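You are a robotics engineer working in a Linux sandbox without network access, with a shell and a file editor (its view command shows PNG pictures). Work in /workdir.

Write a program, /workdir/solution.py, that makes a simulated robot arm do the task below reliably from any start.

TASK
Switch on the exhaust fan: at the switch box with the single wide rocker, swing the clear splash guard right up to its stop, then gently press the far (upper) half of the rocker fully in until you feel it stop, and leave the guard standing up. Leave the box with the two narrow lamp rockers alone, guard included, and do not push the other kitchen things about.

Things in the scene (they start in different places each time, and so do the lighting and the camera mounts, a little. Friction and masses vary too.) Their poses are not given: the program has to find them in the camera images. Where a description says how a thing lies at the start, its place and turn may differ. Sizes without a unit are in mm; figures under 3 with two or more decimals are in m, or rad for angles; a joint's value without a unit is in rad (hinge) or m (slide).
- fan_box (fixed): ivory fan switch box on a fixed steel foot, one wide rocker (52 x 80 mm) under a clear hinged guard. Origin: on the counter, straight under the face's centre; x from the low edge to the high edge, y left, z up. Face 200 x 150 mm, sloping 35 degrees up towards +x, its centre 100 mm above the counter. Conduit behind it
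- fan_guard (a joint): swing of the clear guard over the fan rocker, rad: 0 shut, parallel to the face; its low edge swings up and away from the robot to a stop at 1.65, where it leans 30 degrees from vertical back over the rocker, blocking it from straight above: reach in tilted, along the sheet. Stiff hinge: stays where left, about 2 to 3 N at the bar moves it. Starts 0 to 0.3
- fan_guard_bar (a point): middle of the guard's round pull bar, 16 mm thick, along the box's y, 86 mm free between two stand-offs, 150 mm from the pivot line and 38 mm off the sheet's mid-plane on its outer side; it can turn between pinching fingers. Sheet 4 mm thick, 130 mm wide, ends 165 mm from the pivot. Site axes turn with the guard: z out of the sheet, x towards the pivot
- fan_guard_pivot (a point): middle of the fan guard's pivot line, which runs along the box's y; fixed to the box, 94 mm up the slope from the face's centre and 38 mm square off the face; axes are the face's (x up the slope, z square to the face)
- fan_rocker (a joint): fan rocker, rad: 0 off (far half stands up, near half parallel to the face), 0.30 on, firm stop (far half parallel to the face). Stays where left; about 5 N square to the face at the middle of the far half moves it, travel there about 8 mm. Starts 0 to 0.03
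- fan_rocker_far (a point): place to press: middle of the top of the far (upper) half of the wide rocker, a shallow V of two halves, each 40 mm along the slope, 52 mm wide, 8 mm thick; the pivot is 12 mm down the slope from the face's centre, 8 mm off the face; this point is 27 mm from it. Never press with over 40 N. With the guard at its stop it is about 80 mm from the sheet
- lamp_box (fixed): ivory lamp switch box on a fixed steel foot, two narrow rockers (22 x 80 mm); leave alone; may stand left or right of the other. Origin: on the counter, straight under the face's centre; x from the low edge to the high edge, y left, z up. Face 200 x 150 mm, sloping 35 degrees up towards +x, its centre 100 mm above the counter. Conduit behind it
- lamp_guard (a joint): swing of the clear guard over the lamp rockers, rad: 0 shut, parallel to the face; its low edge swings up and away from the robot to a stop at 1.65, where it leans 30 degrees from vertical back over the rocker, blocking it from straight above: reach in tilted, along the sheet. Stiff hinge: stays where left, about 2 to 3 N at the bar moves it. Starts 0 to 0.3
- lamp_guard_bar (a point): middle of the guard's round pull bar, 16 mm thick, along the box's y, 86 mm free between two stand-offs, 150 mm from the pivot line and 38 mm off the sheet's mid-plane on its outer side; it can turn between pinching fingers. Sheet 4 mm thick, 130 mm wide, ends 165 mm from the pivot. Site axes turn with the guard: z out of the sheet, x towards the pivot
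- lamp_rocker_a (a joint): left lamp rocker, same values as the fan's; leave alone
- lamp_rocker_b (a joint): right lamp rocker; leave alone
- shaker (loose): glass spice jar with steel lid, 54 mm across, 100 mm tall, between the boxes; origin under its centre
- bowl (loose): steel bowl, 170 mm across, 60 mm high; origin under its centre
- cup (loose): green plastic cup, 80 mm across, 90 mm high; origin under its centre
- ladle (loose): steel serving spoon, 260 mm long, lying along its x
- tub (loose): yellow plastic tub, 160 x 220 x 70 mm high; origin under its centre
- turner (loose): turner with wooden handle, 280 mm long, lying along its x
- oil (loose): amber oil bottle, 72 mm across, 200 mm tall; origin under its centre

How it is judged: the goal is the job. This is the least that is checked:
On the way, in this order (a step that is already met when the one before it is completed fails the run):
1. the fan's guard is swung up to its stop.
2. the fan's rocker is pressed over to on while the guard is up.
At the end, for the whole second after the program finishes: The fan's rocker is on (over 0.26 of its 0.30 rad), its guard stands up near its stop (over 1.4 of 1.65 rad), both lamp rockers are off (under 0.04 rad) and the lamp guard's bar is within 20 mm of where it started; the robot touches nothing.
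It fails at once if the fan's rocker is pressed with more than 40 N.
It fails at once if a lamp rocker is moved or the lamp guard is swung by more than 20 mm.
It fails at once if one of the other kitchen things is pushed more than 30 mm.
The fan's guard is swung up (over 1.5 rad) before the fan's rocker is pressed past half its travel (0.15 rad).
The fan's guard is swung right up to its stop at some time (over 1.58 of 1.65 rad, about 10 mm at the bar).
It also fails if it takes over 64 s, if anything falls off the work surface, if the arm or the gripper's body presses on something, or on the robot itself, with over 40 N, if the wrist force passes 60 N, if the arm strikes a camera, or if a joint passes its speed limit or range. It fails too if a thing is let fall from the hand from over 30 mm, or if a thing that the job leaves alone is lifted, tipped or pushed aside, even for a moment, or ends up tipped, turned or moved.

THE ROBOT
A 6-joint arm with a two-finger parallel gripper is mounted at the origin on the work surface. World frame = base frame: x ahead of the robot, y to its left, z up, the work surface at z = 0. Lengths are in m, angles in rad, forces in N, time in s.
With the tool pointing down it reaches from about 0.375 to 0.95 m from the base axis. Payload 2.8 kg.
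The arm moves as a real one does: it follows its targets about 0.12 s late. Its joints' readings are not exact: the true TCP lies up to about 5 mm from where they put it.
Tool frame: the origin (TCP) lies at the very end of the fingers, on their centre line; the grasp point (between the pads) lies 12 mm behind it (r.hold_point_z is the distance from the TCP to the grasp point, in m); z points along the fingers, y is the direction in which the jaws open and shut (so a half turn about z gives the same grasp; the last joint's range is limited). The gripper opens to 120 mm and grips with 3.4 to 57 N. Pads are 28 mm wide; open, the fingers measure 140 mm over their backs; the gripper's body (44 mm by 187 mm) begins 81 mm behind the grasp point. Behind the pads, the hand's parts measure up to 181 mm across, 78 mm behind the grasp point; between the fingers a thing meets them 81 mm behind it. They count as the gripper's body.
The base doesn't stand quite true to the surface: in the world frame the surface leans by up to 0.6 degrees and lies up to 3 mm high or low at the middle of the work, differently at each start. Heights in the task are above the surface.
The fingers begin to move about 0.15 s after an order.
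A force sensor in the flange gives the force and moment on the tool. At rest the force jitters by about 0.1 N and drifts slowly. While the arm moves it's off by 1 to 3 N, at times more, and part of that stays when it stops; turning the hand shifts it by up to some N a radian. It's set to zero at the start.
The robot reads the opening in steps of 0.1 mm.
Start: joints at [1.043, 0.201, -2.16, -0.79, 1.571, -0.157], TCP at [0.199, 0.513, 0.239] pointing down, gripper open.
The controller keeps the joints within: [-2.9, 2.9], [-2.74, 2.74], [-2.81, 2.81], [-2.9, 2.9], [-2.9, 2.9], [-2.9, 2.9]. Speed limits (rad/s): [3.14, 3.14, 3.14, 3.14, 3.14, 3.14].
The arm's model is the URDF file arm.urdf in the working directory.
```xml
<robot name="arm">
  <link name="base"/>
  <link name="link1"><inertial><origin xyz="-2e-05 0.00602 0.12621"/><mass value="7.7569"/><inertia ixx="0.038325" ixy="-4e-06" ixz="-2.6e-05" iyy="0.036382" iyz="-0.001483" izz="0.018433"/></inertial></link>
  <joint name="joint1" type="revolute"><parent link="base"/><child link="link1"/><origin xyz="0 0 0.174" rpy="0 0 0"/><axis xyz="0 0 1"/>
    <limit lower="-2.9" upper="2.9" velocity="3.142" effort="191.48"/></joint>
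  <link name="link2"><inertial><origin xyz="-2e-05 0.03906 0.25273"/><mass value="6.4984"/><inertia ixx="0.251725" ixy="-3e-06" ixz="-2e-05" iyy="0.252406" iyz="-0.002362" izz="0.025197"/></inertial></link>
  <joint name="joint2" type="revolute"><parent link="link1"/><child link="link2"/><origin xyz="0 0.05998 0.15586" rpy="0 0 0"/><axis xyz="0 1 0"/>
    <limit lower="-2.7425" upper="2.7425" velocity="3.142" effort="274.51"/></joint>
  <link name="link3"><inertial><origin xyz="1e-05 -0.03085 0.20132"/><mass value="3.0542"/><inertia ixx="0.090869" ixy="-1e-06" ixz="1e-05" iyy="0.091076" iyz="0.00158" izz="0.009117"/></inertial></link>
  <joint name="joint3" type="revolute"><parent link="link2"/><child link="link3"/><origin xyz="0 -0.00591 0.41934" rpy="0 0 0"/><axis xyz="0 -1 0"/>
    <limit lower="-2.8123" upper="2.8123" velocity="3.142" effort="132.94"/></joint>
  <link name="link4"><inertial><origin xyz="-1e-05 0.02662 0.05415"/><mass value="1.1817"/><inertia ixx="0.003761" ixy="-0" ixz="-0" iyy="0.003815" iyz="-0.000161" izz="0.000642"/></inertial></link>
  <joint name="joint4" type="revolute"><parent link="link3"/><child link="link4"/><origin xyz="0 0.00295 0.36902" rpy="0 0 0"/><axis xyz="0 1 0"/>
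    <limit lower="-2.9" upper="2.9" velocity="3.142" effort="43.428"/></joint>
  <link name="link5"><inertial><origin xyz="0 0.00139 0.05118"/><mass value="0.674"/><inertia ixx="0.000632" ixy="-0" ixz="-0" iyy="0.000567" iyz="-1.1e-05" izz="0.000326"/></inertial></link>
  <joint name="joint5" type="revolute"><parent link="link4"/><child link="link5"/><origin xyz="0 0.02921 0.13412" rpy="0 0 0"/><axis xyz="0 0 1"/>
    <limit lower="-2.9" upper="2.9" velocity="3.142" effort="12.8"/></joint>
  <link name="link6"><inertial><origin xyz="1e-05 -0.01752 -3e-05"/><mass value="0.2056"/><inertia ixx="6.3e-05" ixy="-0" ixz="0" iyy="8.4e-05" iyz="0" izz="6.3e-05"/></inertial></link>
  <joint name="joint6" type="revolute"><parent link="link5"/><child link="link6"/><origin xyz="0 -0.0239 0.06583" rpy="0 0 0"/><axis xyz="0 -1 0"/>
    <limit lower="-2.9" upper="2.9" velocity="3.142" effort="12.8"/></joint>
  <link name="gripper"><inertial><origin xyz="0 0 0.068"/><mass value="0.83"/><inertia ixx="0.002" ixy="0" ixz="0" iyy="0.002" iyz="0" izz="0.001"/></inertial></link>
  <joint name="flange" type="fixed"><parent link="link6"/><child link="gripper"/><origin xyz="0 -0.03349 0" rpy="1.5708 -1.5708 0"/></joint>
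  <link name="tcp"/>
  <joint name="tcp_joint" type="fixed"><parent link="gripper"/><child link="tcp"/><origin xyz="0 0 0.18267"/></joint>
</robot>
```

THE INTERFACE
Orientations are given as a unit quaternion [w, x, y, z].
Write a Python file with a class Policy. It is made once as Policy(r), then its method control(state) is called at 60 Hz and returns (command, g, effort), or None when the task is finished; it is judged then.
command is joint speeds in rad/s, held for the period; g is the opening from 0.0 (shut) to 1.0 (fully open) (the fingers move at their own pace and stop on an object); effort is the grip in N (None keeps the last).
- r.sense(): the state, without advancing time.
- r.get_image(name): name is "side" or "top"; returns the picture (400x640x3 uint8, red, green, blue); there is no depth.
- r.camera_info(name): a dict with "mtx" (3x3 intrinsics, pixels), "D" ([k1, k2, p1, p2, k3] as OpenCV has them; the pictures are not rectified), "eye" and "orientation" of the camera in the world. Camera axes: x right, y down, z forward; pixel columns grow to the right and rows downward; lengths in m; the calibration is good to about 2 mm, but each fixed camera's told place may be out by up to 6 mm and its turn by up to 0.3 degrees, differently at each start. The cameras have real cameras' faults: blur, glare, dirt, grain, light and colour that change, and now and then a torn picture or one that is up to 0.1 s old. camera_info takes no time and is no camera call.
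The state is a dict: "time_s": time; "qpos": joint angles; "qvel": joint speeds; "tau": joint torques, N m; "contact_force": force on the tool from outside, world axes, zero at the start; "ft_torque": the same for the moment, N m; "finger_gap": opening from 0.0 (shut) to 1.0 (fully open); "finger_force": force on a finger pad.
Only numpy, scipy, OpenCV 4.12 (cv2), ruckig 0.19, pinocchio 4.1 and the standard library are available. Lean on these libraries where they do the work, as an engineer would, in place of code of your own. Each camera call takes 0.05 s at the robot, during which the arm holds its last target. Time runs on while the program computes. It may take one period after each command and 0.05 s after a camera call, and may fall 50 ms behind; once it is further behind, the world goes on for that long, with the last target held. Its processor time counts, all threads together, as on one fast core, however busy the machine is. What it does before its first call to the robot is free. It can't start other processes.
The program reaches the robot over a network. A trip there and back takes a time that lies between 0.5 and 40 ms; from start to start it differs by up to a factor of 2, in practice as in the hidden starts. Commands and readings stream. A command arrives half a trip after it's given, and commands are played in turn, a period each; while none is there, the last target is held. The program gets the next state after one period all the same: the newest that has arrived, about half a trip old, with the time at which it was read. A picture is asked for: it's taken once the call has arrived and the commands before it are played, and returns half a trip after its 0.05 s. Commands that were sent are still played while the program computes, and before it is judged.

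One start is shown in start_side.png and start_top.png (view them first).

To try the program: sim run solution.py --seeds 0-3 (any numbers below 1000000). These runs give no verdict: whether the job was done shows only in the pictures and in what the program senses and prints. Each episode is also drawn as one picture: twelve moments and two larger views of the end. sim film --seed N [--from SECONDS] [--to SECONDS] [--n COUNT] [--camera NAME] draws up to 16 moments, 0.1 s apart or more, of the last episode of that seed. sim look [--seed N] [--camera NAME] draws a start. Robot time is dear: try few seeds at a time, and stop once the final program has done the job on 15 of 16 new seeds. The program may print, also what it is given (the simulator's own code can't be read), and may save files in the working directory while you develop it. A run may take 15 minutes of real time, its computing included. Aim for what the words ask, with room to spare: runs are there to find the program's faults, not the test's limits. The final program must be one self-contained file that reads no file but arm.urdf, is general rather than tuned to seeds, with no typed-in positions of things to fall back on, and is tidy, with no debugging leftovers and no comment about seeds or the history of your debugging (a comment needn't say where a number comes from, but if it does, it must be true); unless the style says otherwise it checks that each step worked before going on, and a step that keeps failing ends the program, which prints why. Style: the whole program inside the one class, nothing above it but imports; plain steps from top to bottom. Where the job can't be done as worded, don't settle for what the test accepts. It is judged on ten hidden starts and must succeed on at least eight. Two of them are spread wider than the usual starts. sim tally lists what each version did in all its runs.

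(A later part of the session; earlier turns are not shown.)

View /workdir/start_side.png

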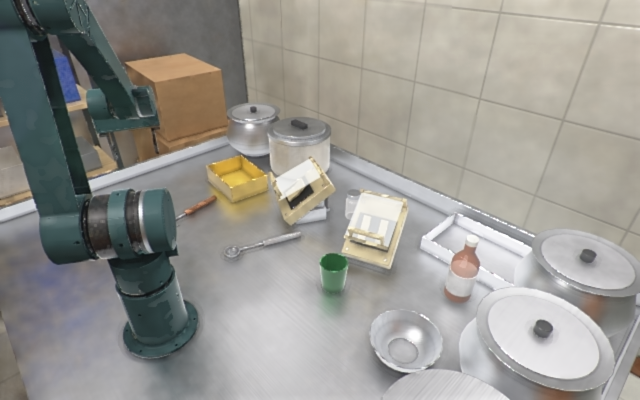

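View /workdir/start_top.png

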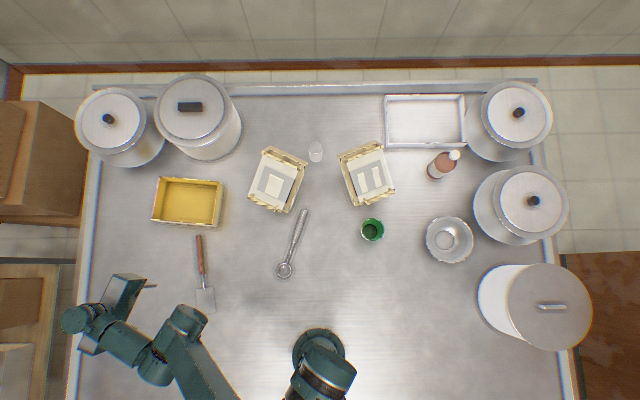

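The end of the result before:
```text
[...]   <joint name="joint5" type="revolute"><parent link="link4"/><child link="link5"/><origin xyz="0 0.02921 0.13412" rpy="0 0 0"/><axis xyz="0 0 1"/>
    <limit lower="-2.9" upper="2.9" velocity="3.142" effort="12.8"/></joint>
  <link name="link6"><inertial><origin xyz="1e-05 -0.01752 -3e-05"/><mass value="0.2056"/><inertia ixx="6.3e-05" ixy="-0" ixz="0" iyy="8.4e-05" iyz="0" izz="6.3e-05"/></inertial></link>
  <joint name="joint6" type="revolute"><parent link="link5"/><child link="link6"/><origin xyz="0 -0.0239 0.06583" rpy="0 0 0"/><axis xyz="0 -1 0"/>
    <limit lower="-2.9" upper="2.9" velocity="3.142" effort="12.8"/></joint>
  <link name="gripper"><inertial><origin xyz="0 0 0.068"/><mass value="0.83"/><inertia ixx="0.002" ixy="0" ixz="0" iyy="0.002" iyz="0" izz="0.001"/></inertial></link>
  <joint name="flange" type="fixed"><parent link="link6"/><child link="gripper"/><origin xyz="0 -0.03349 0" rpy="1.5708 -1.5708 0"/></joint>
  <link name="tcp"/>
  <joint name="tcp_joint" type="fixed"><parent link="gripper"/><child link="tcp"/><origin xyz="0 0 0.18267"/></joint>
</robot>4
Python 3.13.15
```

```bash
cd /workdir; sim run --help; sim look --help; sim film --help; sim tally; ls pics; python3 -c "
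import cv2
a=cv2.imread('start_top.png')[120:240,230:420];b=cv2.imread('start_side.png')[145:280,250:440]
cv2.imwrite('/tmp/z.png',cv2.vconcat([cv2.resize(x,None,fx=6,fy=6,interpolation=cv2.INTER_CUBIC) for x in (a,b)]))"; pip list 2>/dev/null
```

View /tmp/z.png

```text
usage: sim run [-h] [--seeds SEEDS] [--film] program

positional arguments:
  program

options:
  -h, --help     show this help message and exit
  --seeds SEEDS
  --film
usage: sim look [-h] [--seed SEED] [--camera CAMERA]

options:
  -h, --help       show this help message and exit
  --seed SEED
  --camera CAMERA
usage: sim film [-h] [--seed SEED] [--from START] [--to STOP] [--n N]
                [--camera CAMERA]

options:
  -h, --help       show this help message and exit
  --seed SEED
  --from START
  --to STOP
  --n N
  --camera CAMERA
no runs yet
```

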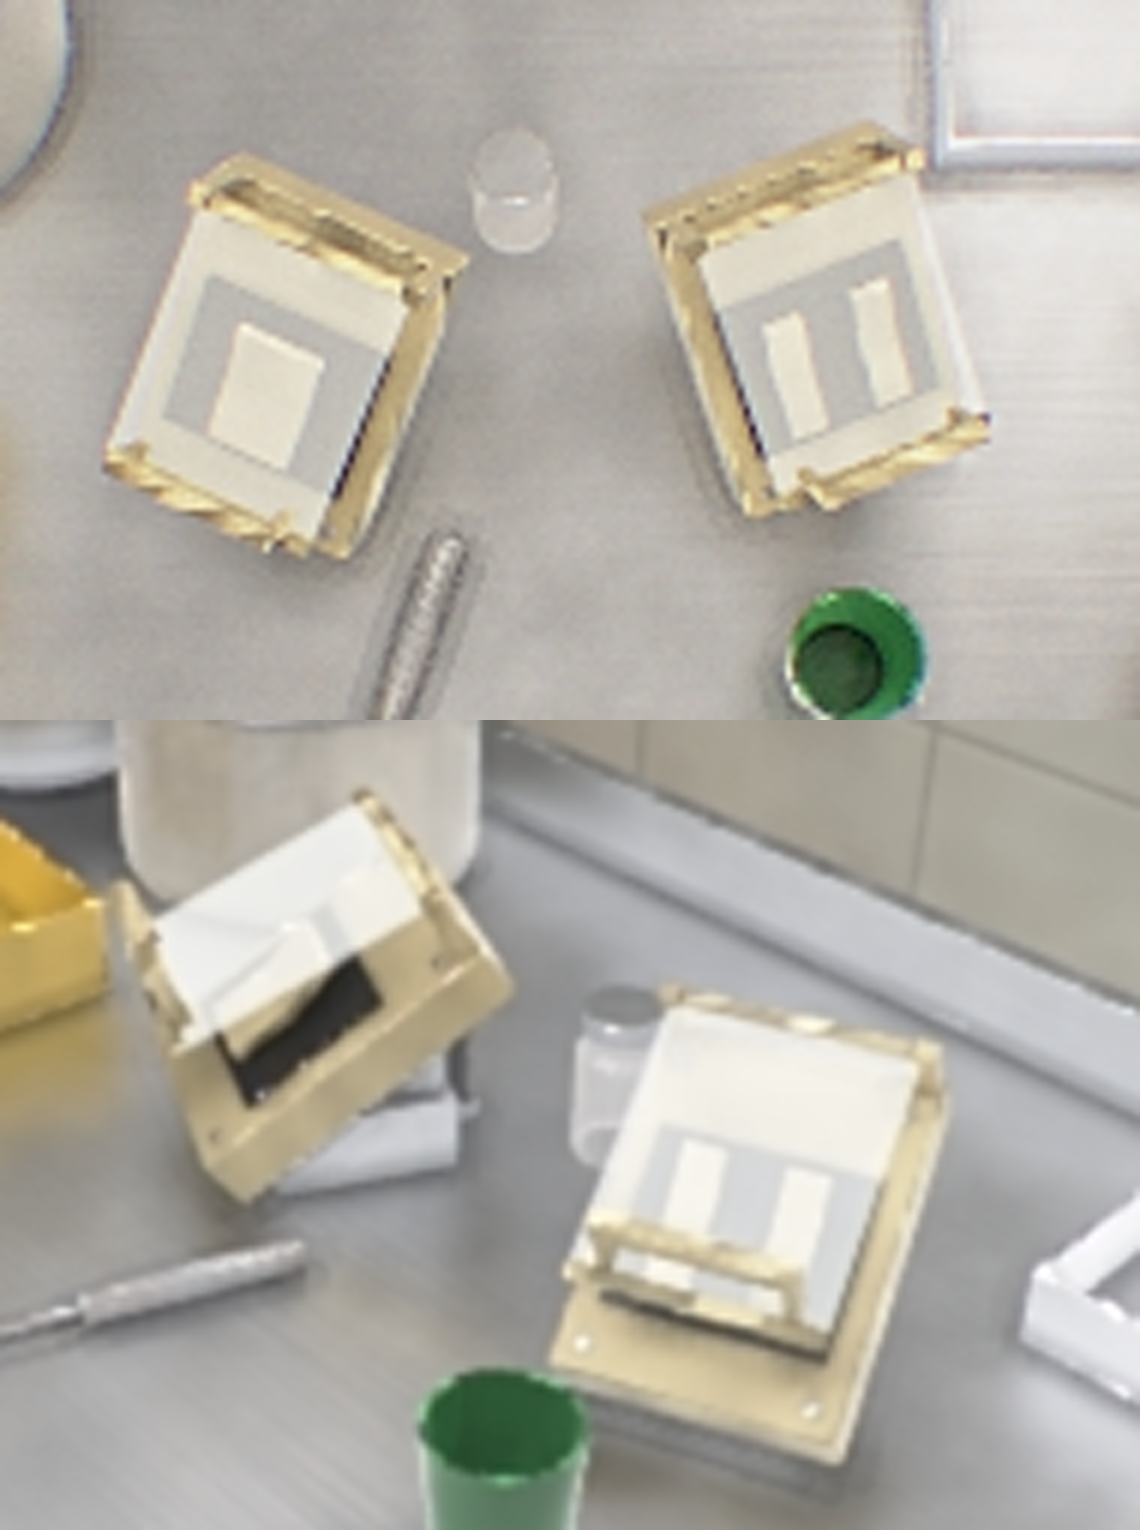

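```bash
cd /workdir; mkdir -p data; cat > grab.py <<'E'
import numpy as np, pickle, time, os
class Policy:
    def __init__(s, r):
        s.r=r
        d={'state':r.sense()}
        for n in ('top','side'):
            d[n+'_info']=r.camera_info(n)
            d[n]=[r.get_image(n) for _ in range(5)]
        k=len(os.listdir('data'))
        pickle.dump(d,open('data/%d.pkl'%time.time_ns(),'wb'))
        print(d['top_info'],d['side_info'],d['state'],r.sense()['time_s'],r.hold_point_z,[a for a in dir(r) if a[0]!='_'])
    def control(s,st): return None
E
sim run grab.py --seeds 0-3; ls data pics; sim look --seed 5; sim tally
```

```text
seed 0: ran (1.81 s)
  peaks (forces smoothed over 0.04 s; joint_speed as a share of its limit): {'wrist_N': 1.08, 'joint_speed': 0.01}
  printed:
    {'mtx': array([[344.23888889,   0.        , 319.5       ],
           [  0.        , 344.23888889, 199.5       ],
           [  0.        ,   0.        ,   1.        ]]), 'D': array([-0.,  0.,  0.,  0.,  0.]), 'eye': array([ 0.2912193 , -0.01522603,  1.2654273 ]), 'orientation': array([-0.0698139 ,  0.70750296, -0.70017048,  0.06577899])} {'mtx': array([[388.57,   0.  , 314.81],
           [  0.  , 388.52, 204.15],
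           [  0.  ,   0.  ,   1.  ]]), 'D': array([-0.04981,  0.05189, -0.00034,  0.00079, -0.01515]), 'eye': array([-0.17565512, -0.75908721,  0.81135572]), 'orientation': array([-0.43988105,  0.81898216, -0.32861897,  0.16668069])} {'time_s': 0.0, 'qpos': array([ 1.04259614,  0.20572817, -2.16713542, -0.78548604,  1.57081798,
           -0.15741218]), 'qvel': array([-5.48591823e-05,  1.37898641e-02, -2.42014121e-02,  1.54840655e-02,
           -3.10641979e-03,  1.19912129e-04]), 'tau': array([ 1.17735921e-02, -2.31151819e+01,  1.51524192e+01, -3.84358785e+00,
           -5.86539099e-03,  1.99356725e-02]), 'contact_force': array([0., 0., 0.]), 'ft_torque': array([-4.47078343e-05, -6.29053512e-04,  3.80521011e-04]), 'finger_force': 0.0, 'finger_gap': 1.000149900066622} 0.5083 0.0115 ['PlanningError', 'camera_info', 'get_image', 'hold_point_z', 'sense']
seed 1: ran (1.81 s)
  peaks (forces smoothed over 0.04 s; joint_speed as a share of its limit): {'wrist_N': 0.25, 'joint_speed': 0.0}
  printed:
    {'mtx': array([[344.23888889,   0.        , 319.5       ],
           [  0.        , 344.23888889, 199.5       ],
           [  0.        ,   0.        ,   1.        ]]), 'D': array([-0.,  0.,  0.,  0.,  0.]), 'eye': array([0.3006695 , 0.01317495, 1.24632052]), 'orientation': array([ 0.06306653, -0.65708787,  0.74773635, -0.07175302])} {'mtx': array([[388.57,   0.  , 314.81],
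           [  0.  , 388.52, 204.15],
           [  0.  ,   0.  ,   1.  ]]), 'D': array([-0.04981,  0.05189, -0.00034,  0.00079, -0.01515]), 'eye': array([-0.1525989 , -0.75668101,  0.81440804]), 'orientation': array([-0.43952072,  0.8257262 , -0.31499313,  0.16055248])} {'time_s': 0.0, 'qpos': array([ 1.04264372,  0.20095725, -2.16701592, -0.78567739,  1.57082566,
           -0.15739648]), 'qvel': array([-0.00108045,  0.00115278, -0.00325482,  0.00204549,  0.00282516,
            0.00213203]), 'tau': array([ -0.16080532, -41.17796345,  15.38150193,  -3.84959187,
             0.04551822,   0.04611507]), 'contact_force': array([0., 0., 0.]), 'ft_torque': array([0.00729109, 0.00486044, 0.00274736]), 'finger_force': 0.0, 'finger_gap': 1.000149900066622} 0.5083 0.0115 ['PlanningError', 'camera_info', 'get_image', 'hold_point_z', 'sense']
seed 2: ran (1.81 s)
  peaks (forces smoothed over 0.04 s; joint_speed as a share of its limit): {'wrist_N': 0.25, 'joint_speed': 0.0}
  printed:
    {'mtx': array([[344.23888889,   0.        , 319.5       ],
           [  0.        , 344.23888889, 199.5       ],
           [  0.        ,   0.        ,   1.        ]]), 'D': array([-0.,  0.,  0.,  0.,  0.]), 'eye': array([ 0.28597953, -0.02480675,  1.24477702]), 'orientation': array([ 0.08193759, -0.70318405,  0.70410676, -0.05524583])} {'mtx': array([[388.57,   0.  , 314.81],
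           [  0.  , 388.52, 204.15],
           [  0.  ,   0.  ,   1.  ]]), 'D': array([-0.04981,  0.05189, -0.00034,  0.00079, -0.01515]), 'eye': array([-0.1757517 , -0.75185662,  0.80971064]), 'orientation': array([-0.44611999,  0.8216822 , -0.30713106,  0.17744245])} {'time_s': 0.0, 'qpos': array([ 1.04258554,  0.20095407, -2.16694522, -0.78567984,  1.57079468,
           -0.15739193]), 'qvel': array([-0.00144893, -0.00055252,  0.0009442 ,  0.00033526,  0.00109956,
           -0.00267895]), 'tau': array([ 5.65867494e-02, -4.15349113e+01,  1.52019789e+01, -3.85061142e+00,
           -8.36086924e-03, -3.61572118e-02]), 'contact_force': array([0., 0., 0.]), 'ft_torque': array([-0.00011193,  0.00105924,  0.00079876]), 'finger_force': 0.0, 'finger_gap': 1.000149900066622} 0.5083 0.0115 ['PlanningError', 'camera_info', 'get_image', 'hold_point_z', 'sense']
seed 3: ran (1.81 s)
  peaks (forces smoothed over 0.04 s; joint_speed as a share of its limit): {'wrist_N': 0.25, 'joint_speed': 0.0}
  printed:
    {'mtx': array([[344.23888889,   0.        , 319.5       ],
           [  0.        , 344.23888889, 199.5       ],
           [  0.        ,   0.        ,   1.        ]]), 'D': array([-0.,  0.,  0.,  0.,  0.]), 'eye': array([ 0.30441146, -0.02335567,  1.2743882 ]), 'orientation': array([-0.05969671,  0.709827  , -0.69975231,  0.05411692])} {'mtx': array([[388.57,   0.  , 314.81],
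           [  0.  , 388.52, 204.15],
           [  0.  ,   0.  ,   1.  ]]), 'D': array([-0.04981,  0.05189, -0.00034,  0.00079, -0.01515]), 'eye': array([-0.166319  , -0.74635485,  0.79434965]), 'orientation': array([-0.43904169,  0.82917554, -0.3007781 ,  0.1710054 ])} {'time_s': 0.0, 'qpos': array([ 1.04251593,  0.20095324, -2.16694283, -0.78568255,  1.57076342,
           -0.1573995 ]), 'qvel': array([-0.00183017,  0.00181944, -0.00048103,  0.00181088, -0.00169742,
           -0.00175412]), 'tau': array([ 2.35305318e-01, -4.16262355e+01,  1.51737657e+01, -3.79327871e+00,
            3.29446158e-02, -7.13812628e-03]), 'contact_force': array([0., 0., 0.]), 'ft_torque': array([-0.00573987,  0.00089902,  0.00437565]), 'finger_force': 0.0, 'finger_gap': 1.000149900066622} 0.5083 0.0115 ['PlanningError', 'camera_info', 'get_image', 'hold_point_z', 'sense']
4 run
data:
1799222309164736524.pkl
1799222309393200570.pkl
1799222309718976661.pkl
1799222309866847422.pkl

pics:
picture: /workdir/pics/look_1.png
version 1, grab.py: 4 runs, on seeds 0-3; peak wrist force 1 N, highest fall 0 mm, largest shift of a thing to be left alone 0 mm
The program as it stands hasn't run.
```

```bash
cd /workdir; cat > show.py <<'E'
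import pickle,glob,cv2,numpy as np,sys
fs=sorted(glob.glob('data/*.pkl'))[int(sys.argv[1]):int(sys.argv[2])]
rows=[]
for f in fs:
    d=pickle.load(open(f,'rb'))
    a=np.median(d['top'],0).astype('u1')[110:250,210:440];b=np.median(d['side'],0).astype('u1')[140:280,230:460]
    rows.append(cv2.resize(np.hstack([a,b])[...,::-1],None,fx=3.5,fy=3.5,interpolation=cv2.INTER_CUBIC))
cv2.imwrite('/tmp/z.png',np.vstack(rows))
E
python3 show.py 0 4; ls pics
```

View /tmp/z.png

View /workdir/pics/look_1.png

```text
look_1.png
```

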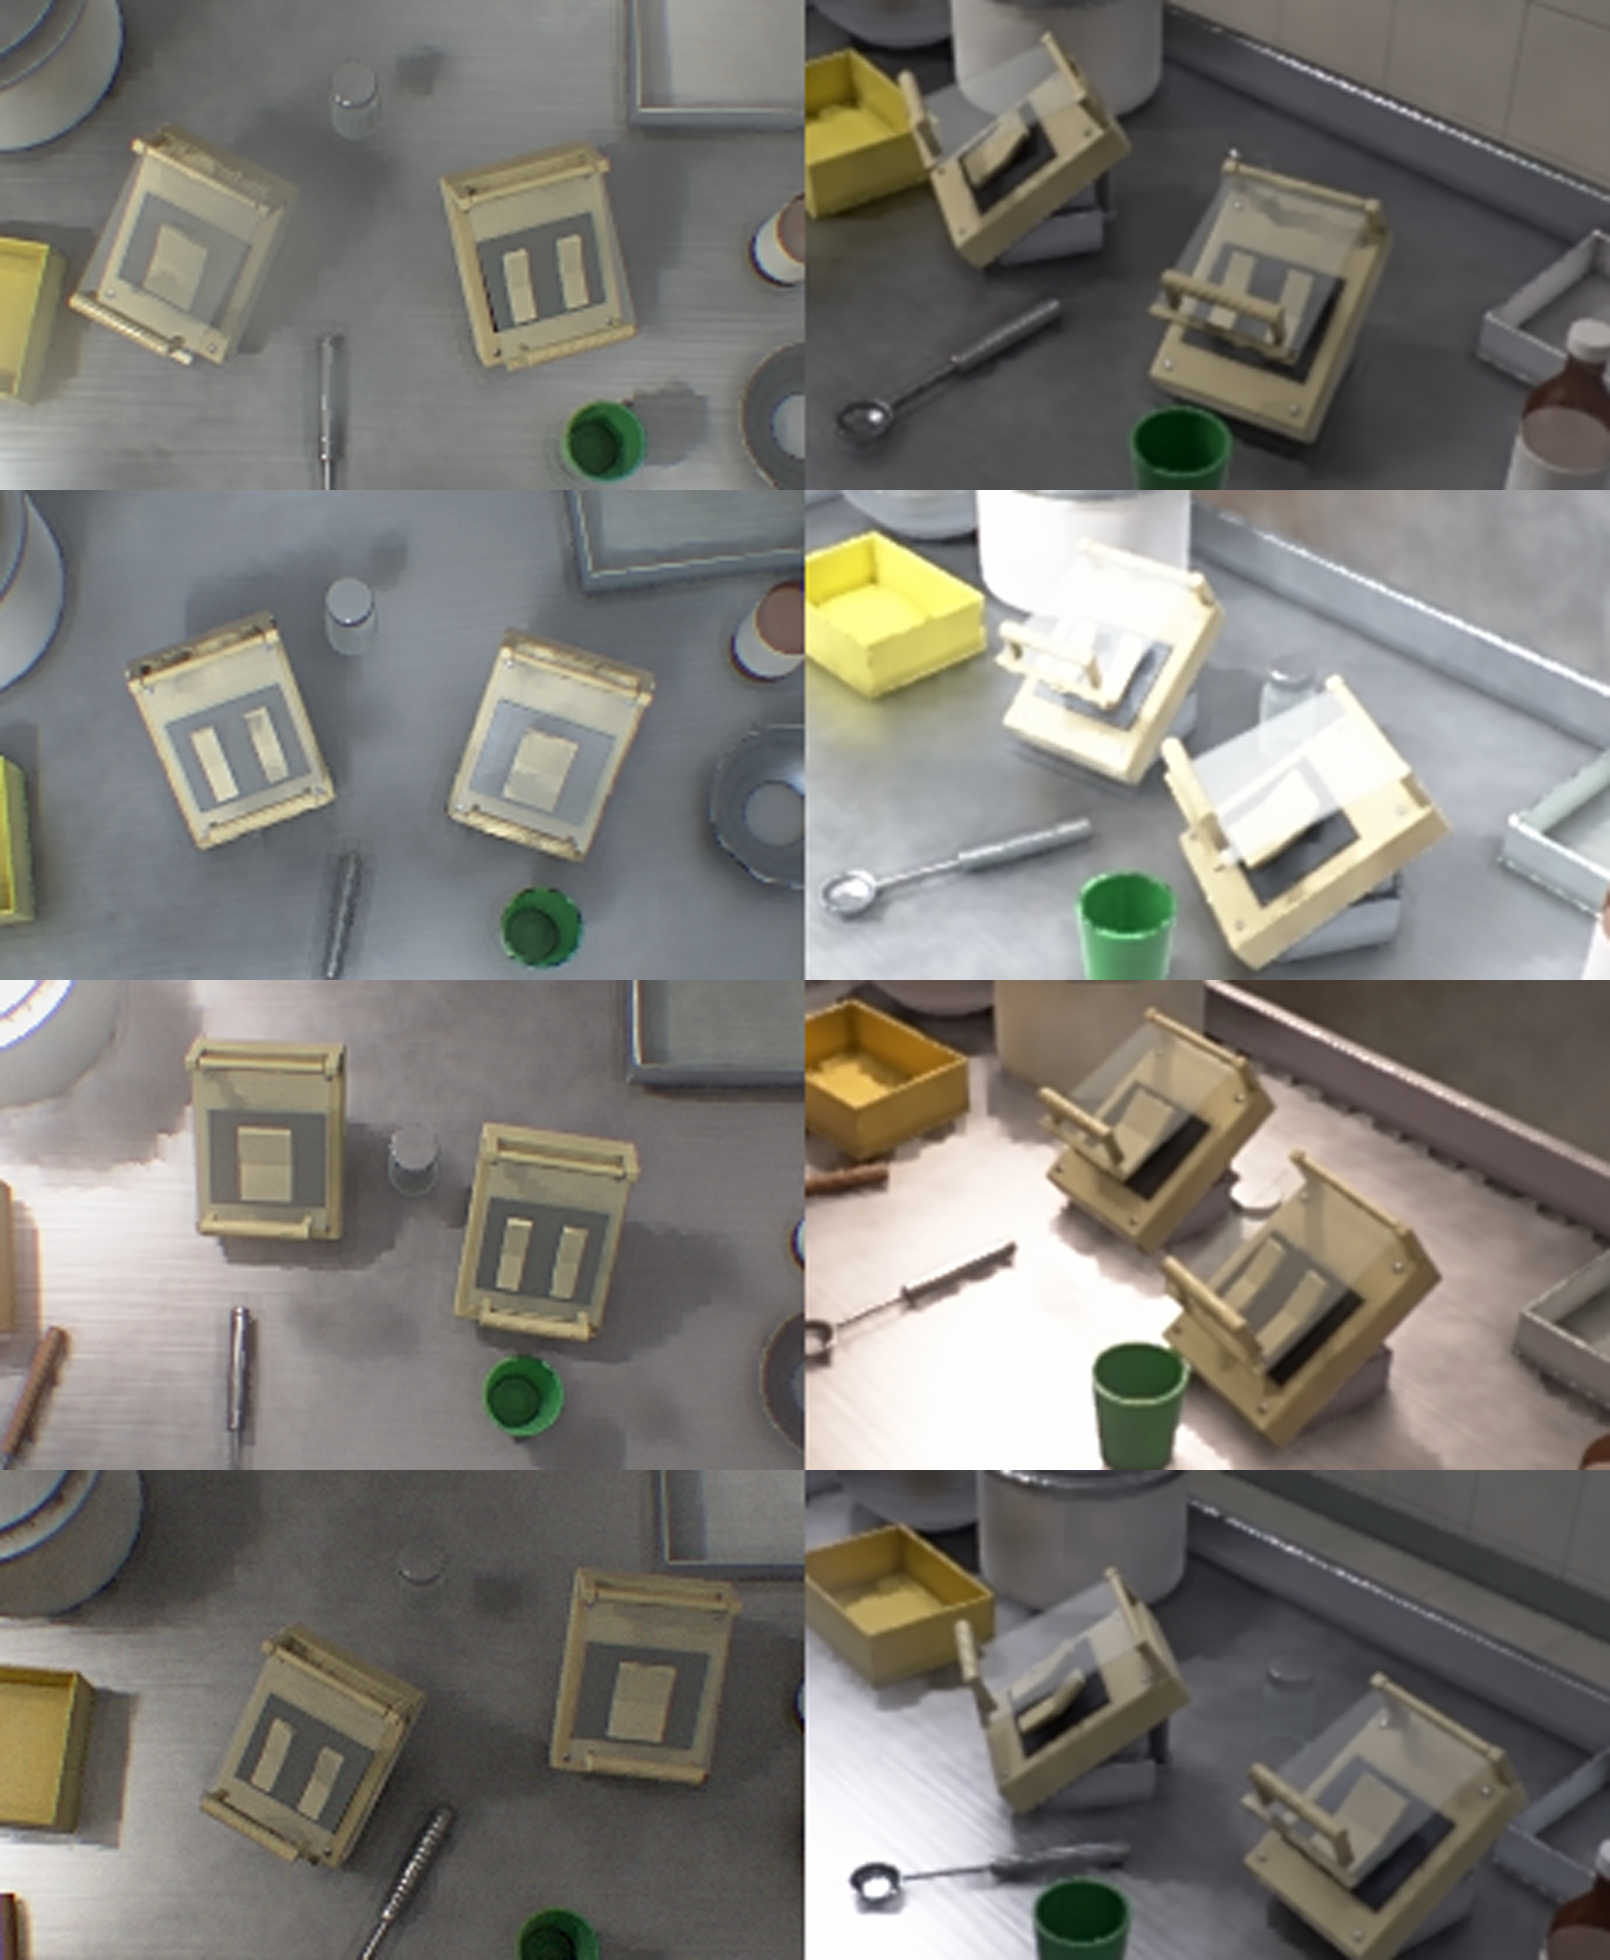

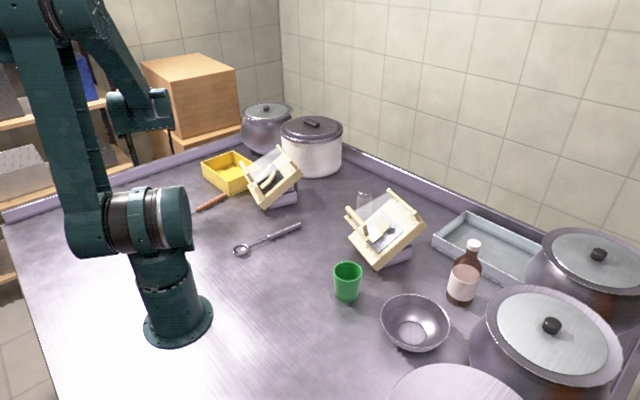

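```bash
cd /workdir; python3 -c "
import pickle,glob,cv2,numpy as np
D=[pickle.load(open(f,'rb')) for f in sorted(glob.glob('data/*.pkl'))]
def c(i,n,x,y):
    a=np.mean(D[i][n],0)[y-40:y+40,x-40:x+40,::-1]; a=(a-a.min())/(np.percentile(a,98)-a.min())*255
    return cv2.resize(a,None,fx=8,fy=8,interpolation=cv2.INTER_CUBIC).clip(0,255).astype('u1')
cv2.imwrite('/tmp/z.png',np.vstack([np.hstack([c(2,'top',286,155),c(2,'side',333,180),c(2,'side',372,230)]),np.hstack([c(0,'side',364,225),c(3,'side',398,240),c(1,'side',374,235)])]))
"
```

View /tmp/z.png

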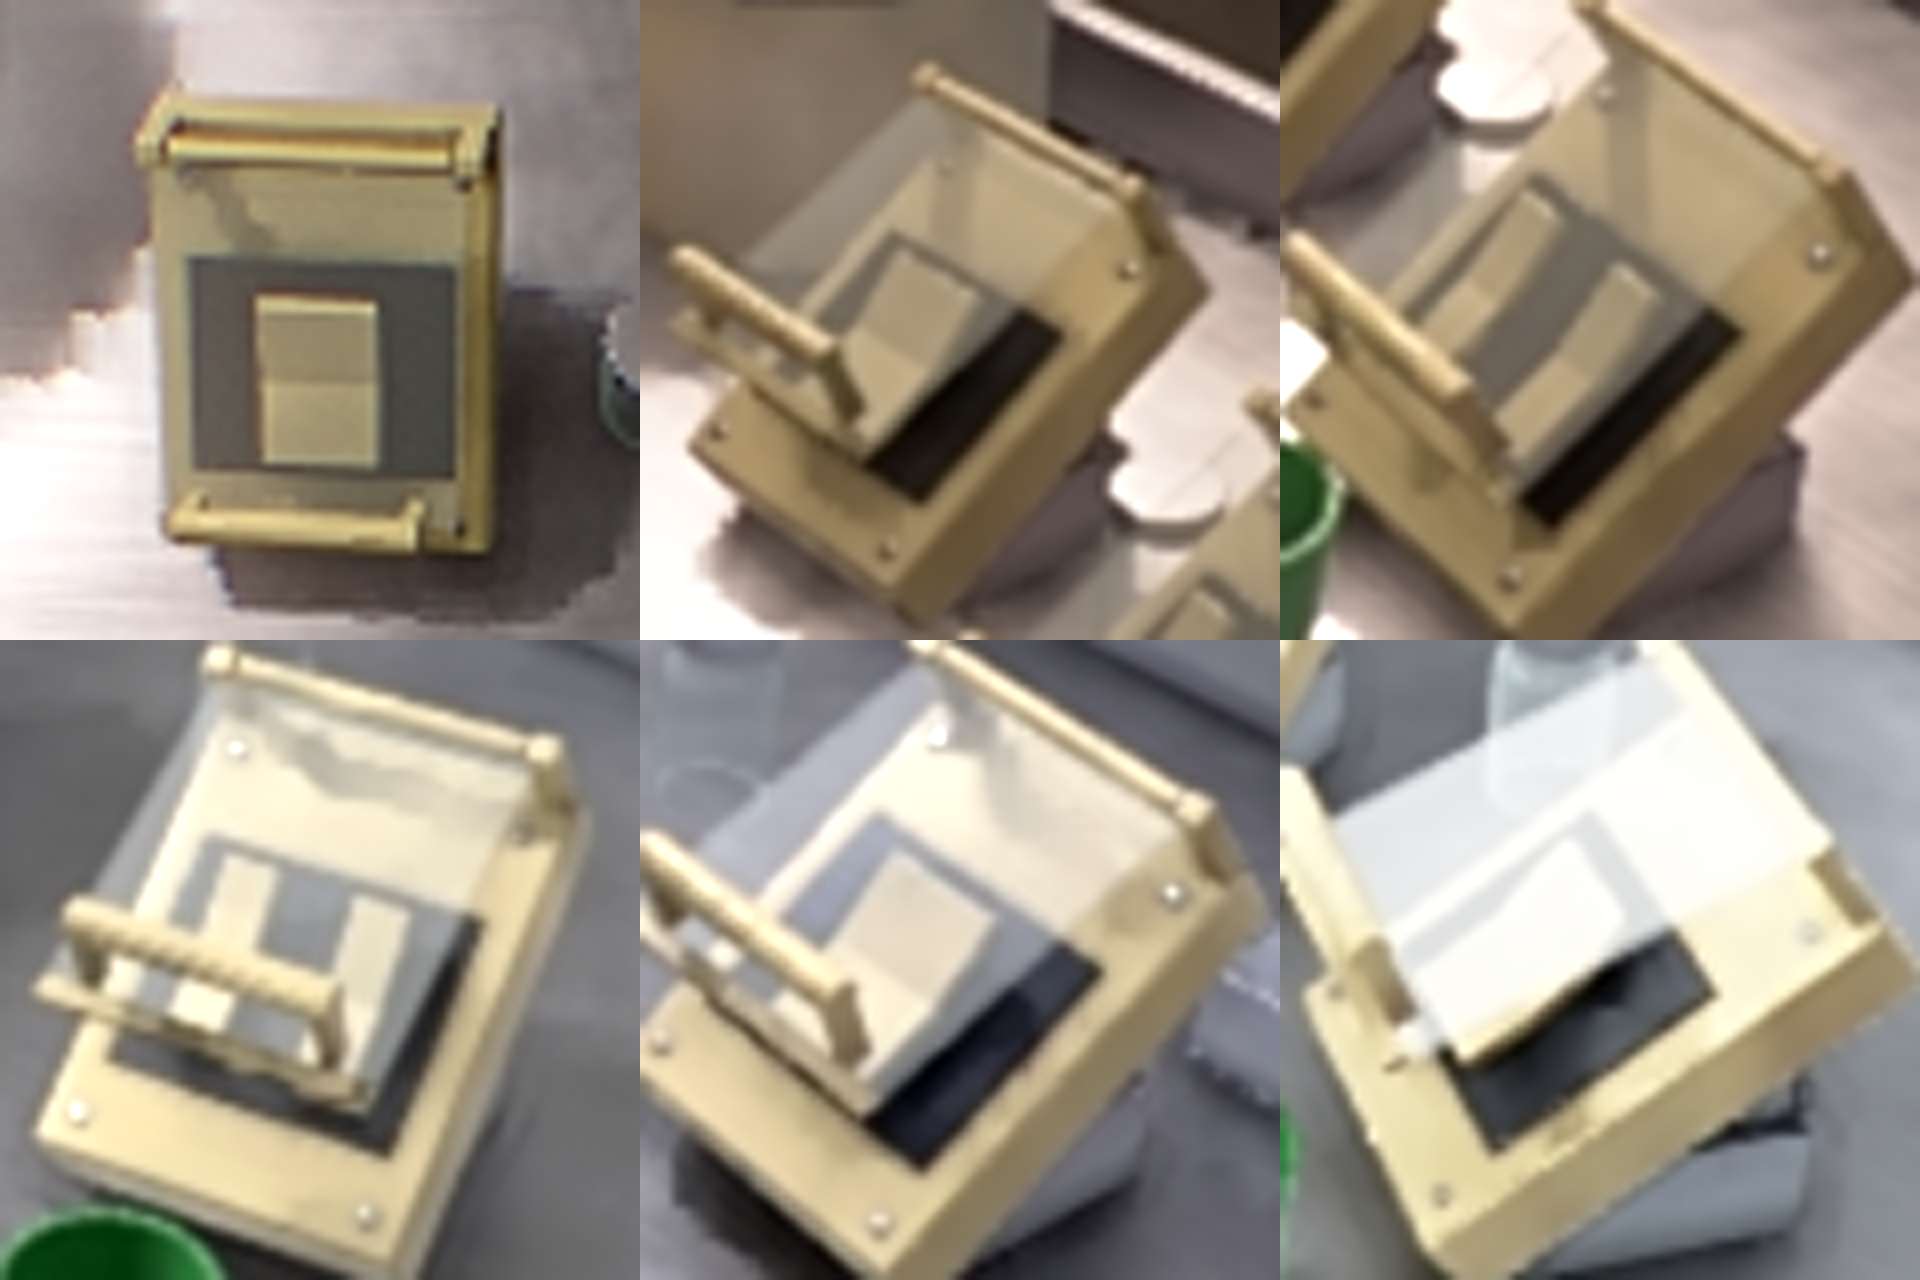

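```bash
cd /workdir; cat > vis.py <<'E'
import cv2, numpy as np, pickle, glob, time
from scipy.optimize import least_squares
from scipy.spatial.transform import Rotation
class V:
    SLOPE=np.radians(35); PIVOT=np.array([.094,.038])
    G=dict(thick=.04,p0=-.064,p1=.04,pw=.058,lamp=.03,rl0=-.04,rl1=.04,rh=.008,rod=.005,barl=.15,barh=.038,barw=.055,post=.075,postw=.007,strip=.008,fl=.1,fw=.075)
    def view(s,frames,info):
        pic=np.median(frames,axis=0).astype(np.float32)
        K=np.array(info['mtx']); pic=cv2.undistort(pic,K,np.array(info['D']))
        R=Rotation.from_quat(info['orientation'],scalar_first=True).as_matrix()
        pic=np.log(pic+25)
        return dict(raw=pic,pic=np.dstack([pic.mean(2),2*(pic[...,:2].mean(2)-pic[...,2])]),P=K@R.T,eye=np.array(info['eye']))
    def project(s,v,p):
        h=(p-v['eye'])@v['P'].T
        return h[...,:2]/h[...,2:]
    def axes(s,yaw):
        return Rotation.from_euler('ZY',[yaw,-s.SLOPE]).as_matrix()
    def coarse(s,v):
        u,w=np.meshgrid(np.arange(-.114,.115,.012),np.arange(-.09,.091,.012)); u,w=u.ravel(),w.ravel()
        face=(abs(u)<.1)&(abs(w)<.075); plate=(abs(u+.012)<.052)&(abs(w)<.058)
        pts=np.c_[u,w,.008*plate]
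        T=[]
        for rock in (abs(w)<.026,abs(abs(w)-.03)<.011):
            iv=face&~(plate&~(rock&(abs(u+.012)<.04)))
            a=(iv-iv[face].mean())*face; b=iv-iv.mean()
            T.append((a/np.linalg.norm(a),b/np.linalg.norm(b)))
        pic=cv2.GaussianBlur(v['pic'],(0,0),1.0)
        x,y=np.meshgrid(np.arange(.3,.95,.008),np.arange(-.55,.55,.008))
        c=np.c_[x.ravel(),y.ravel(),np.full(x.size,.1)]
        yaws=np.radians(np.arange(-64,65,8)); S=[]
        hc=((c-v['eye'])@v['P'].T).astype('f4')
        for yaw in yaws:
            hp=(pts@s.axes(yaw).T@v['P'].T).astype('f4')
            mx,my,mz=(hc[:,i,None]+hp[:,i] for i in range(3))
            smp=cv2.remap(pic,mx/mz,my/mz,cv2.INTER_LINEAR)
            L=smp[:,face,0];Y=smp[...,1]
            sl=np.sqrt((L.var(1)+.03**2)*L.shape[1]);sy=np.sqrt((Y.var(1)+.03**2)*Y.shape[1])
            S.append(np.max([L@a[face]/sl+Y@b/sy for a,b in T],0))
        S=np.array(S); best=S.max(0); out=[]
        for _ in range(4):
            i=best.argmax(); out.append((np.r_[c[i],yaws[S[:,i].argmax()]],best[i]))
            best[np.linalg.norm(c-c[i],axis=1)<.14]=-9
        return out
    def parts(s,kind,a):
        G=s.G
        def rect(u0,u1,n0,n1): return np.array([[u0,n0],[u1,n0],[u1,n1],[u0,n1]])
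        def disc(u,n,r): t=np.arange(8)*np.pi/4; return np.c_[u+r*np.cos(t),n+r*np.sin(t)]
        def turn(p,t,o): return p@np.array([[np.cos(t),np.sin(t)],[-np.sin(t),np.cos(t)]])+o
        g=lambda p: turn(p,-a,s.PIVOT)
        P=[(rect(-G['fl'],G['fl'],-G['thick'],0),0,G['fw'],'ivory'),(rect(G['p0'],G['p1'],0,.001),0,G['pw'],'plate')]
        o=np.array([-.012,.008])
        for y,w in ([(0,.026)] if kind=='fan' else [(G['lamp'],.011),(-G['lamp'],.011)]):
            P+=[(turn(rect(0,G['rl1'],G['rh']-.008,G['rh']),.3,o),y,w,'ivory'),(rect(G['rl0'],0,G['rh']-.008,G['rh'])+o,y,w,'ivory')]
        post=rect(.094-G['postw'],.094+G['postw'],0,.044)
        P+=[(post,G['post']-.005,.005,'ivory'),(g(rect(-.165,0,-.002,.002)),0,.065,'sheet'),(disc(*s.PIVOT,G['rod']),0,.065,'ivory'),(post,-G['post']+.005,.005,'ivory'),(g(rect(-.165,-.165+G['strip'],-.003,.003)),0,.065,'ivory')]
        P+=[(g(rect(-G['barl']-.006,-G['barl']+.006,0,G['barh'])),y,.005,'ivory') for y in (.048,-.048)]
        P+=[(g(disc(-G['barl'],G['barh'],.008)),0,G['barw'],'ivory')]
        return P
    def render(s,v,roi,kind,p):
        S=3; x0,y0,w,h=roi
        A=np.zeros((h*S,w*S,4),'u1');B=np.zeros((h*S,w*S,2),'u1')
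        R=s.axes(p[3]); eye=(v['eye']-p[:3])@R
        for prof,y,hw,mat in s.parts(kind,p[4]):
            k=len(prof)
            c=np.array([[(u,y+e,n) for u,n in prof] for e in (-hw,hw)]).reshape(-1,3)
            px=np.round(((s.project(v,c@R.T+p[:3])-(x0,y0)+.5)*S-.5)*16).astype('i4')
            e=np.roll(prof,-1,0)-prof; e/=np.linalg.norm(e,axis=1)[:,None]
            faces=[(list(range(k)),(0,-1,0)),(list(range(k,2*k)),(0,1,0))]+[([i,(i+1)%k,(i+1)%k+k,i+k],(e[i,1],0,-e[i,0])) for i in range(k)]
            for idx,n in faces:
                if (eye-c[idx[0]])@n<=0: continue
                if mat=='sheet':
                    m=B[...,1].copy(); cv2.fillConvexPoly(m,px[idx],255,shift=4); B[...,1]=m; continue
                cv2.fillConvexPoly(A,px[idx],(255,*(127+127*np.array(n,float))) if mat=='ivory' else (0,0,0,0),shift=4)
                cv2.fillConvexPoly(B,px[idx],(255*(mat=='plate'),0),shift=4)
        A,B=(cv2.resize(m,(w,h),interpolation=cv2.INTER_AREA).astype('f4')/255 for m in (A,B))
        return np.dstack([A,B,B[...,1]*A[...,0],B[...,1]*B[...,0]])
    def band(s,m,blur):
        m=cv2.GaussianBlur(m,(0,0),blur)
        return (m-cv2.GaussianBlur(m,(0,0),3)).reshape(-1,m.shape[2])
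    def roi(s,v,p):
        c=np.array([(u,y,n) for u in(-.11,.11) for y in(-.085,.085) for n in(-.045,.13)])
        px=s.project(v,c@s.axes(p[3]).T+p[:3]); lo=np.maximum(px.min(0)-4,0).astype(int); hi=np.minimum(px.max(0)+4,(640,400)).astype(int)
        return (*lo,*(hi-lo))
    def resid(s,v,roi,kind,p,blur=.7,full=False):
        x0,y0,w,h=roi
        I=s.band(v['pic'][y0:y0+h,x0:x0+w],blur); F=s.band(s.render(v,roi,kind,p),np.hypot(blur,.6)).astype('f8')
        co=np.linalg.solve(F.T@F+1e-3*np.eye(F.shape[1]),F.T@I)
        if full: return I.reshape(h,w,2),(F@co).reshape(h,w,2)
        return ((I-F@co)/np.sqrt((I**2).mean())/np.sqrt(I.size)).ravel()
    def lm(s,f,x,steps,n):
        x=np.array(x,float); r=f(x)
        for _ in range(n):
            J=np.array([(f(x+d)-f(x-d))/2 for d in np.diag(steps)]).T
            dx=-np.linalg.lstsq(J,r,rcond=None)[0]*steps
            c=[(f(x+k*dx),k) for k in (1,2)]; r2,k=min(c,key=lambda t:t[0]@t[0])
            if r2@r2>=r@r: break
            x=x+k*dx;r=r2
        return x,r@r
def load():
    return [pickle.load(open(f,'rb')) for f in sorted(glob.glob('data/*.pkl'))]
E
cat > t1.py <<'E'
from vis import *
cv2.setNumThreads(1)
s=V(); res=[];rows=[]
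for i,d in enumerate(load()):
    vs=[s.view(d[n],d[n+'_info']) for n in('top','side')]
    t=time.time();C=s.coarse(vs[0]);print(time.time()-t,[(p.round(3),round(float(q),2)) for p,q in C])
    row=[]
    for p,_ in C[:2]:
        p=np.r_[p,.15]; rois=[s.roi(v,p) for v in vs]
        kind=min(('fan','lamp'),key=lambda k:(s.resid(vs[0],rois[0],k,p,1.2)**2).sum())
        def f(x,b): return np.r_[s.resid(vs[0],rois[0],kind,np.r_[x[:2],.1,x[2:4]],b),s.resid(vs[1],rois[1],kind,np.r_[x[4:6],.1,x[2:4]],b)]
        x=np.r_[p[:2],p[3:],p[:2]];st=np.array([.001,.001,.015,.015,.001,.001]);t=time.time()
        for b in (1.6,.7): x,c=s.lm(lambda x:f(x,b),x,st,6)
        print(kind,x.round(4),c,time.time()-t);res.append((i,kind,x,rois))
        for v,roi,xy in zip(vs,rois,(x[:2],x[4:])):
            I,M=s.resid(v,roi,kind,np.r_[xy,.1,x[2:4]],.5,True); k=40/I.std()
            row+=[cv2.resize(np.clip(128+k*m.sum(2)*.7,0,255).astype('u1'),(240,260),interpolation=cv2.INTER_CUBIC) for m in (I,M)]
    rows.append(np.hstack(row))
cv2.imwrite('/tmp/z.png',np.vstack(rows));pickle.dump(res,open('fits.pk','wb'))
E
OMP_NUM_THREADS=1 python3 t1.py
```

View /tmp/z.png

```text
1.2032005786895752 [(array([ 0.572, -0.158,  0.1  ,  0.279]), 1.34), (array([ 0.58 ,  0.194,  0.1  , -0.419]), 0.97), (array([0.948, 0.29 , 0.1  , 0.   ]), 0.7), (array([ 0.66 , -0.27 ,  0.1  ,  1.117]), 0.67)]
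lamp [ 0.5731 -0.1611  0.2751  0.2363  0.5684 -0.1613] 0.8951458954787541 0.4957444667816162
fan [ 0.581   0.19   -0.4805  0.2873  0.5746  0.1862] 1.3837711014416294 0.7331206798553467
1.0729174613952637 [(array([0.604, 0.122, 0.1  , 0.279]), 1.38), (array([ 0.548, -0.174,  0.1  , -0.419]), 1.1), (array([ 0.7  , -0.27 ,  0.1  , -0.559]), 0.77), (array([0.516, 0.33 , 0.1  , 1.117]), 0.75)]
lamp [0.6086 0.1229 0.2314 0.2399 0.6059 0.1098] 1.1112996371500357 0.6235520839691162
fan [ 0.5525 -0.177  -0.4661  0.2037  0.5534 -0.1891] 1.1111763424403278 0.7149357795715332
1.0649893283843994 [(array([0.644, 0.106, 0.1  , 0.   ]), 1.44), (array([ 0.548, -0.166,  0.1  , -0.14 ]), 1.39), (array([ 0.508, -0.502,  0.1  ,  0.14 ]), 0.75), (array([ 0.948, -0.342,  0.1  ,  0.   ]), 0.73)]
fan [ 0.643   0.1078 -0.0369  0.1188  0.6422  0.1098] 1.1948415183259575 0.3276796340942383
lamp [ 0.5512 -0.1683 -0.1355  0.0342  0.549  -0.1658] 1.1971235602969017 0.7092347145080566
1.0329523086547852 [(array([ 0.612, -0.23 ,  0.1  , -0.14 ]), 1.52), (array([ 0.548,  0.09 ,  0.1  , -0.559]), 1.17), (array([ 0.948, -0.046,  0.1  ,  0.14 ]), 0.72), (array([0.948, 0.098, 0.1  , 0.   ]), 0.71)]
fan [ 0.6094 -0.2324 -0.1212  0.1953  0.6162 -0.2276] 0.8695046523417411 0.6275496482849121
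lamp [ 0.5426  0.0941 -0.5374  0.1222  0.5499  0.1013] 1.241644927289026 0.47472143173217773
```

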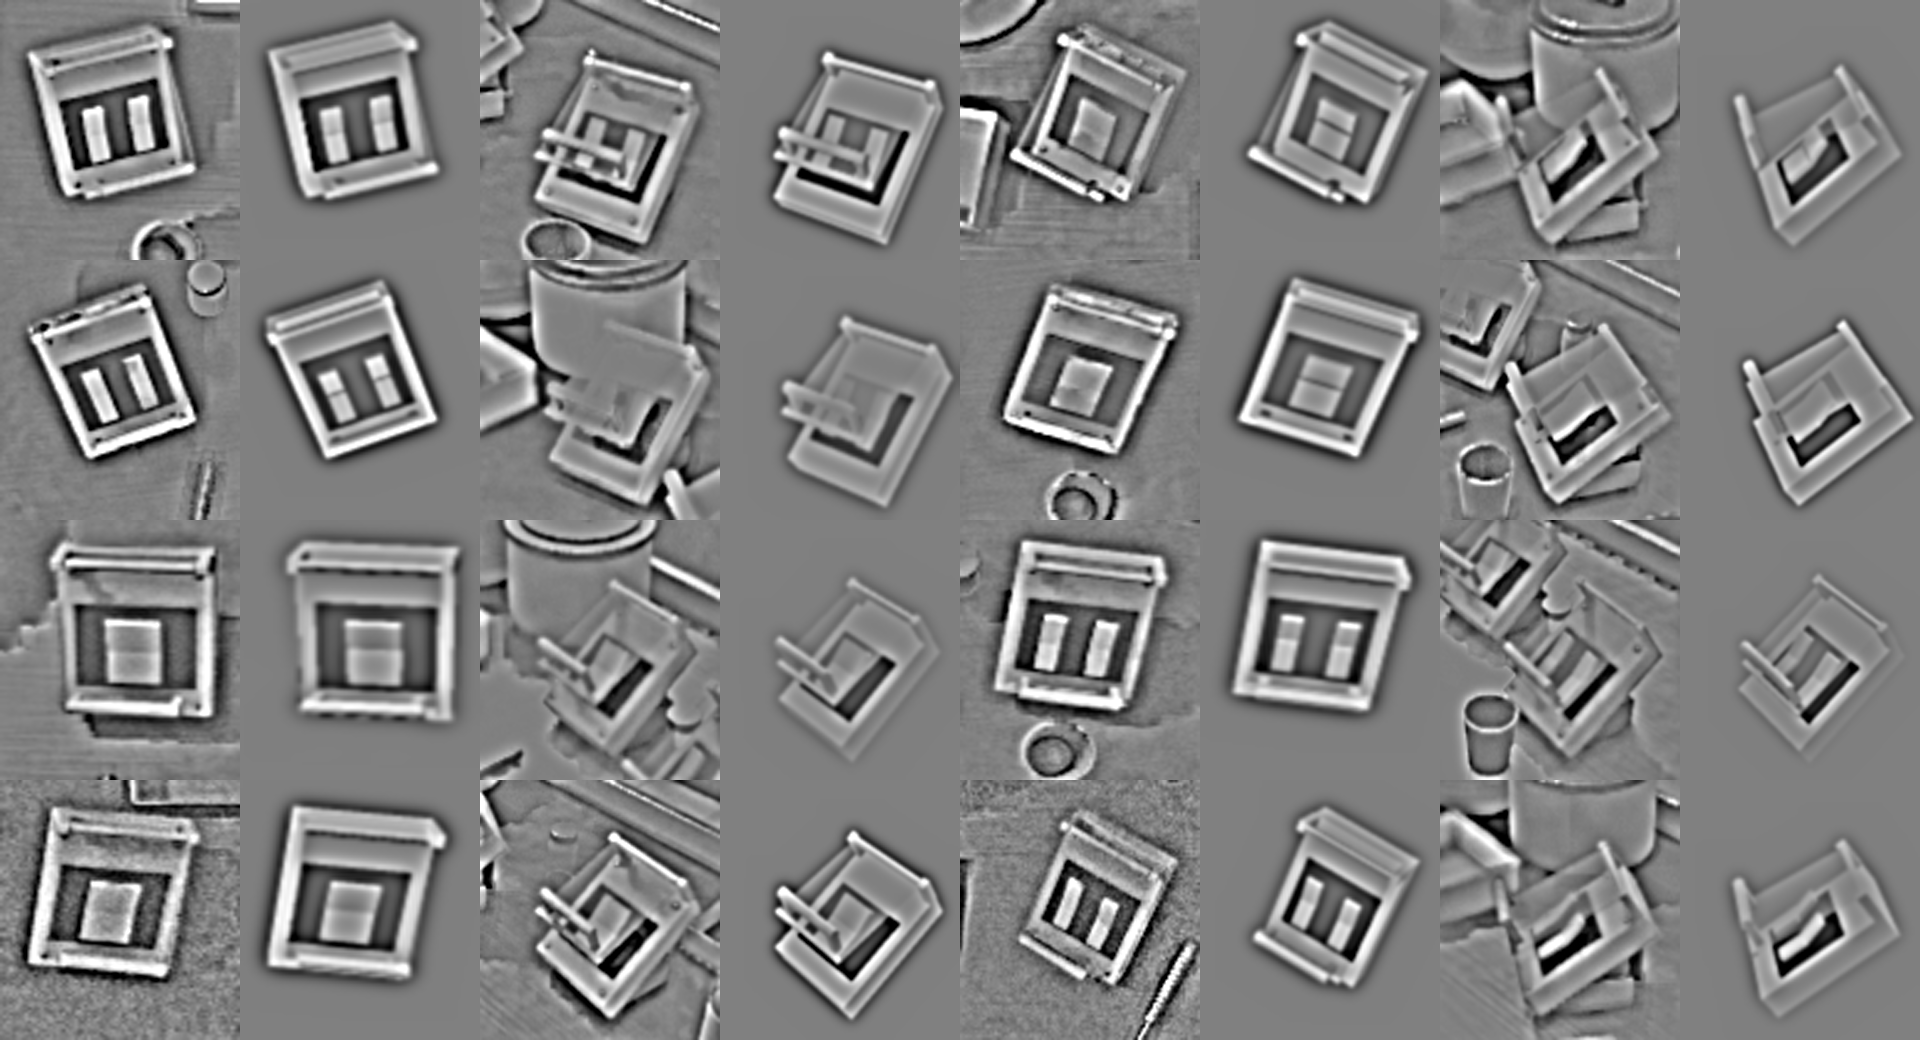

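```bash
cd /workdir; cat > t2.py <<'E'
from vis import *
cv2.setNumThreads(1)
s=V();D=load();res=pickle.load(open('fits.pk','rb'))
VS=[[s.view(d[n],d[n+'_info']) for n in('top','side')] for d in D]
def f(i,kind,x,rois):
    vs=VS[i];return np.r_[s.resid(vs[0],rois[0],kind,np.r_[x[:2],.1,x[2:4]]),s.resid(vs[1],rois[1],kind,np.r_[x[4:6],.1,x[2:4]])]
keys=list(s.G)
for it in range(4):
    def g(z):
        s.G=dict(zip(keys,z));return np.concatenate([f(*r) for r in res])
    z,c=s.lm(g,[s.G[k] for k in keys],np.full(len(keys),.001),3);s.G=dict(zip(keys,z))
    print(c,{k:round(float(v)*1000,1) for k,v in s.G.items()})
    res=[(i,k,s.lm(lambda x:f(i,k,x,r),x,np.array([.001,.001,.015,.015,.001,.001]),4)[0],r) for i,k,x,r in res]
for r in res: print(r[:2],r[2].round(4))
E
OMP_NUM_THREADS=1 python3 t2.py
```

```text
8.548417954075994 {'thick': 39.0, 'p0': -62.1, 'p1': 37.6, 'pw': 58.8, 'lamp': 27.3, 'rl0': -39.5, 'rl1': 40.3, 'rh': 7.9, 'rod': 5.0, 'barl': 150.3, 'barh': 38.5, 'barw': 51.1, 'post': 71.5, 'postw': 5.9, 'strip': 8.2, 'fl': 98.7, 'fw': 73.7}
8.502493372129795 {'thick': 39.0, 'p0': -62.1, 'p1': 37.6, 'pw': 58.8, 'lamp': 27.3, 'rl0': -39.5, 'rl1': 40.3, 'rh': 7.9, 'rod': 5.0, 'barl': 150.3, 'barh': 38.5, 'barw': 51.1, 'post': 71.5, 'postw': 5.9, 'strip': 8.2, 'fl': 98.7, 'fw': 73.7}
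8.502493372129795 {'thick': 39.0, 'p0': -62.1, 'p1': 37.6, 'pw': 58.8, 'lamp': 27.3, 'rl0': -39.5, 'rl1': 40.3, 'rh': 7.9, 'rod': 5.0, 'barl': 150.3, 'barh': 38.5, 'barw': 51.1, 'post': 71.5, 'postw': 5.9, 'strip': 8.2, 'fl': 98.7, 'fw': 73.7}
8.502493372129795 {'thick': 39.0, 'p0': -62.1, 'p1': 37.6, 'pw': 58.8, 'lamp': 27.3, 'rl0': -39.5, 'rl1': 40.3, 'rh': 7.9, 'rod': 5.0, 'barl': 150.3, 'barh': 38.5, 'barw': 51.1, 'post': 71.5, 'postw': 5.9, 'strip': 8.2, 'fl': 98.7, 'fw': 73.7}
(0, 'lamp') [ 0.5732 -0.161   0.279   0.2429  0.5667 -0.1618]
(0, 'fan') [ 0.581   0.19   -0.4805  0.2873  0.5746  0.1862]
(1, 'lamp') [0.6086 0.1226 0.2322 0.2441 0.6061 0.1091]
(1, 'fan') [ 0.5535 -0.1778 -0.4653  0.2088  0.5527 -0.1894]
(2, 'fan') [ 0.6432  0.1078 -0.0342  0.1234  0.642   0.1095]
(2, 'lamp') [ 0.5518 -0.1685 -0.1345  0.0351  0.5493 -0.1658]
(3, 'fan') [ 0.6097 -0.2321 -0.1179  0.1997  0.6155 -0.2276]
(3, 'lamp') [ 0.5431  0.0941 -0.5335  0.1261  0.5501  0.1008]
```

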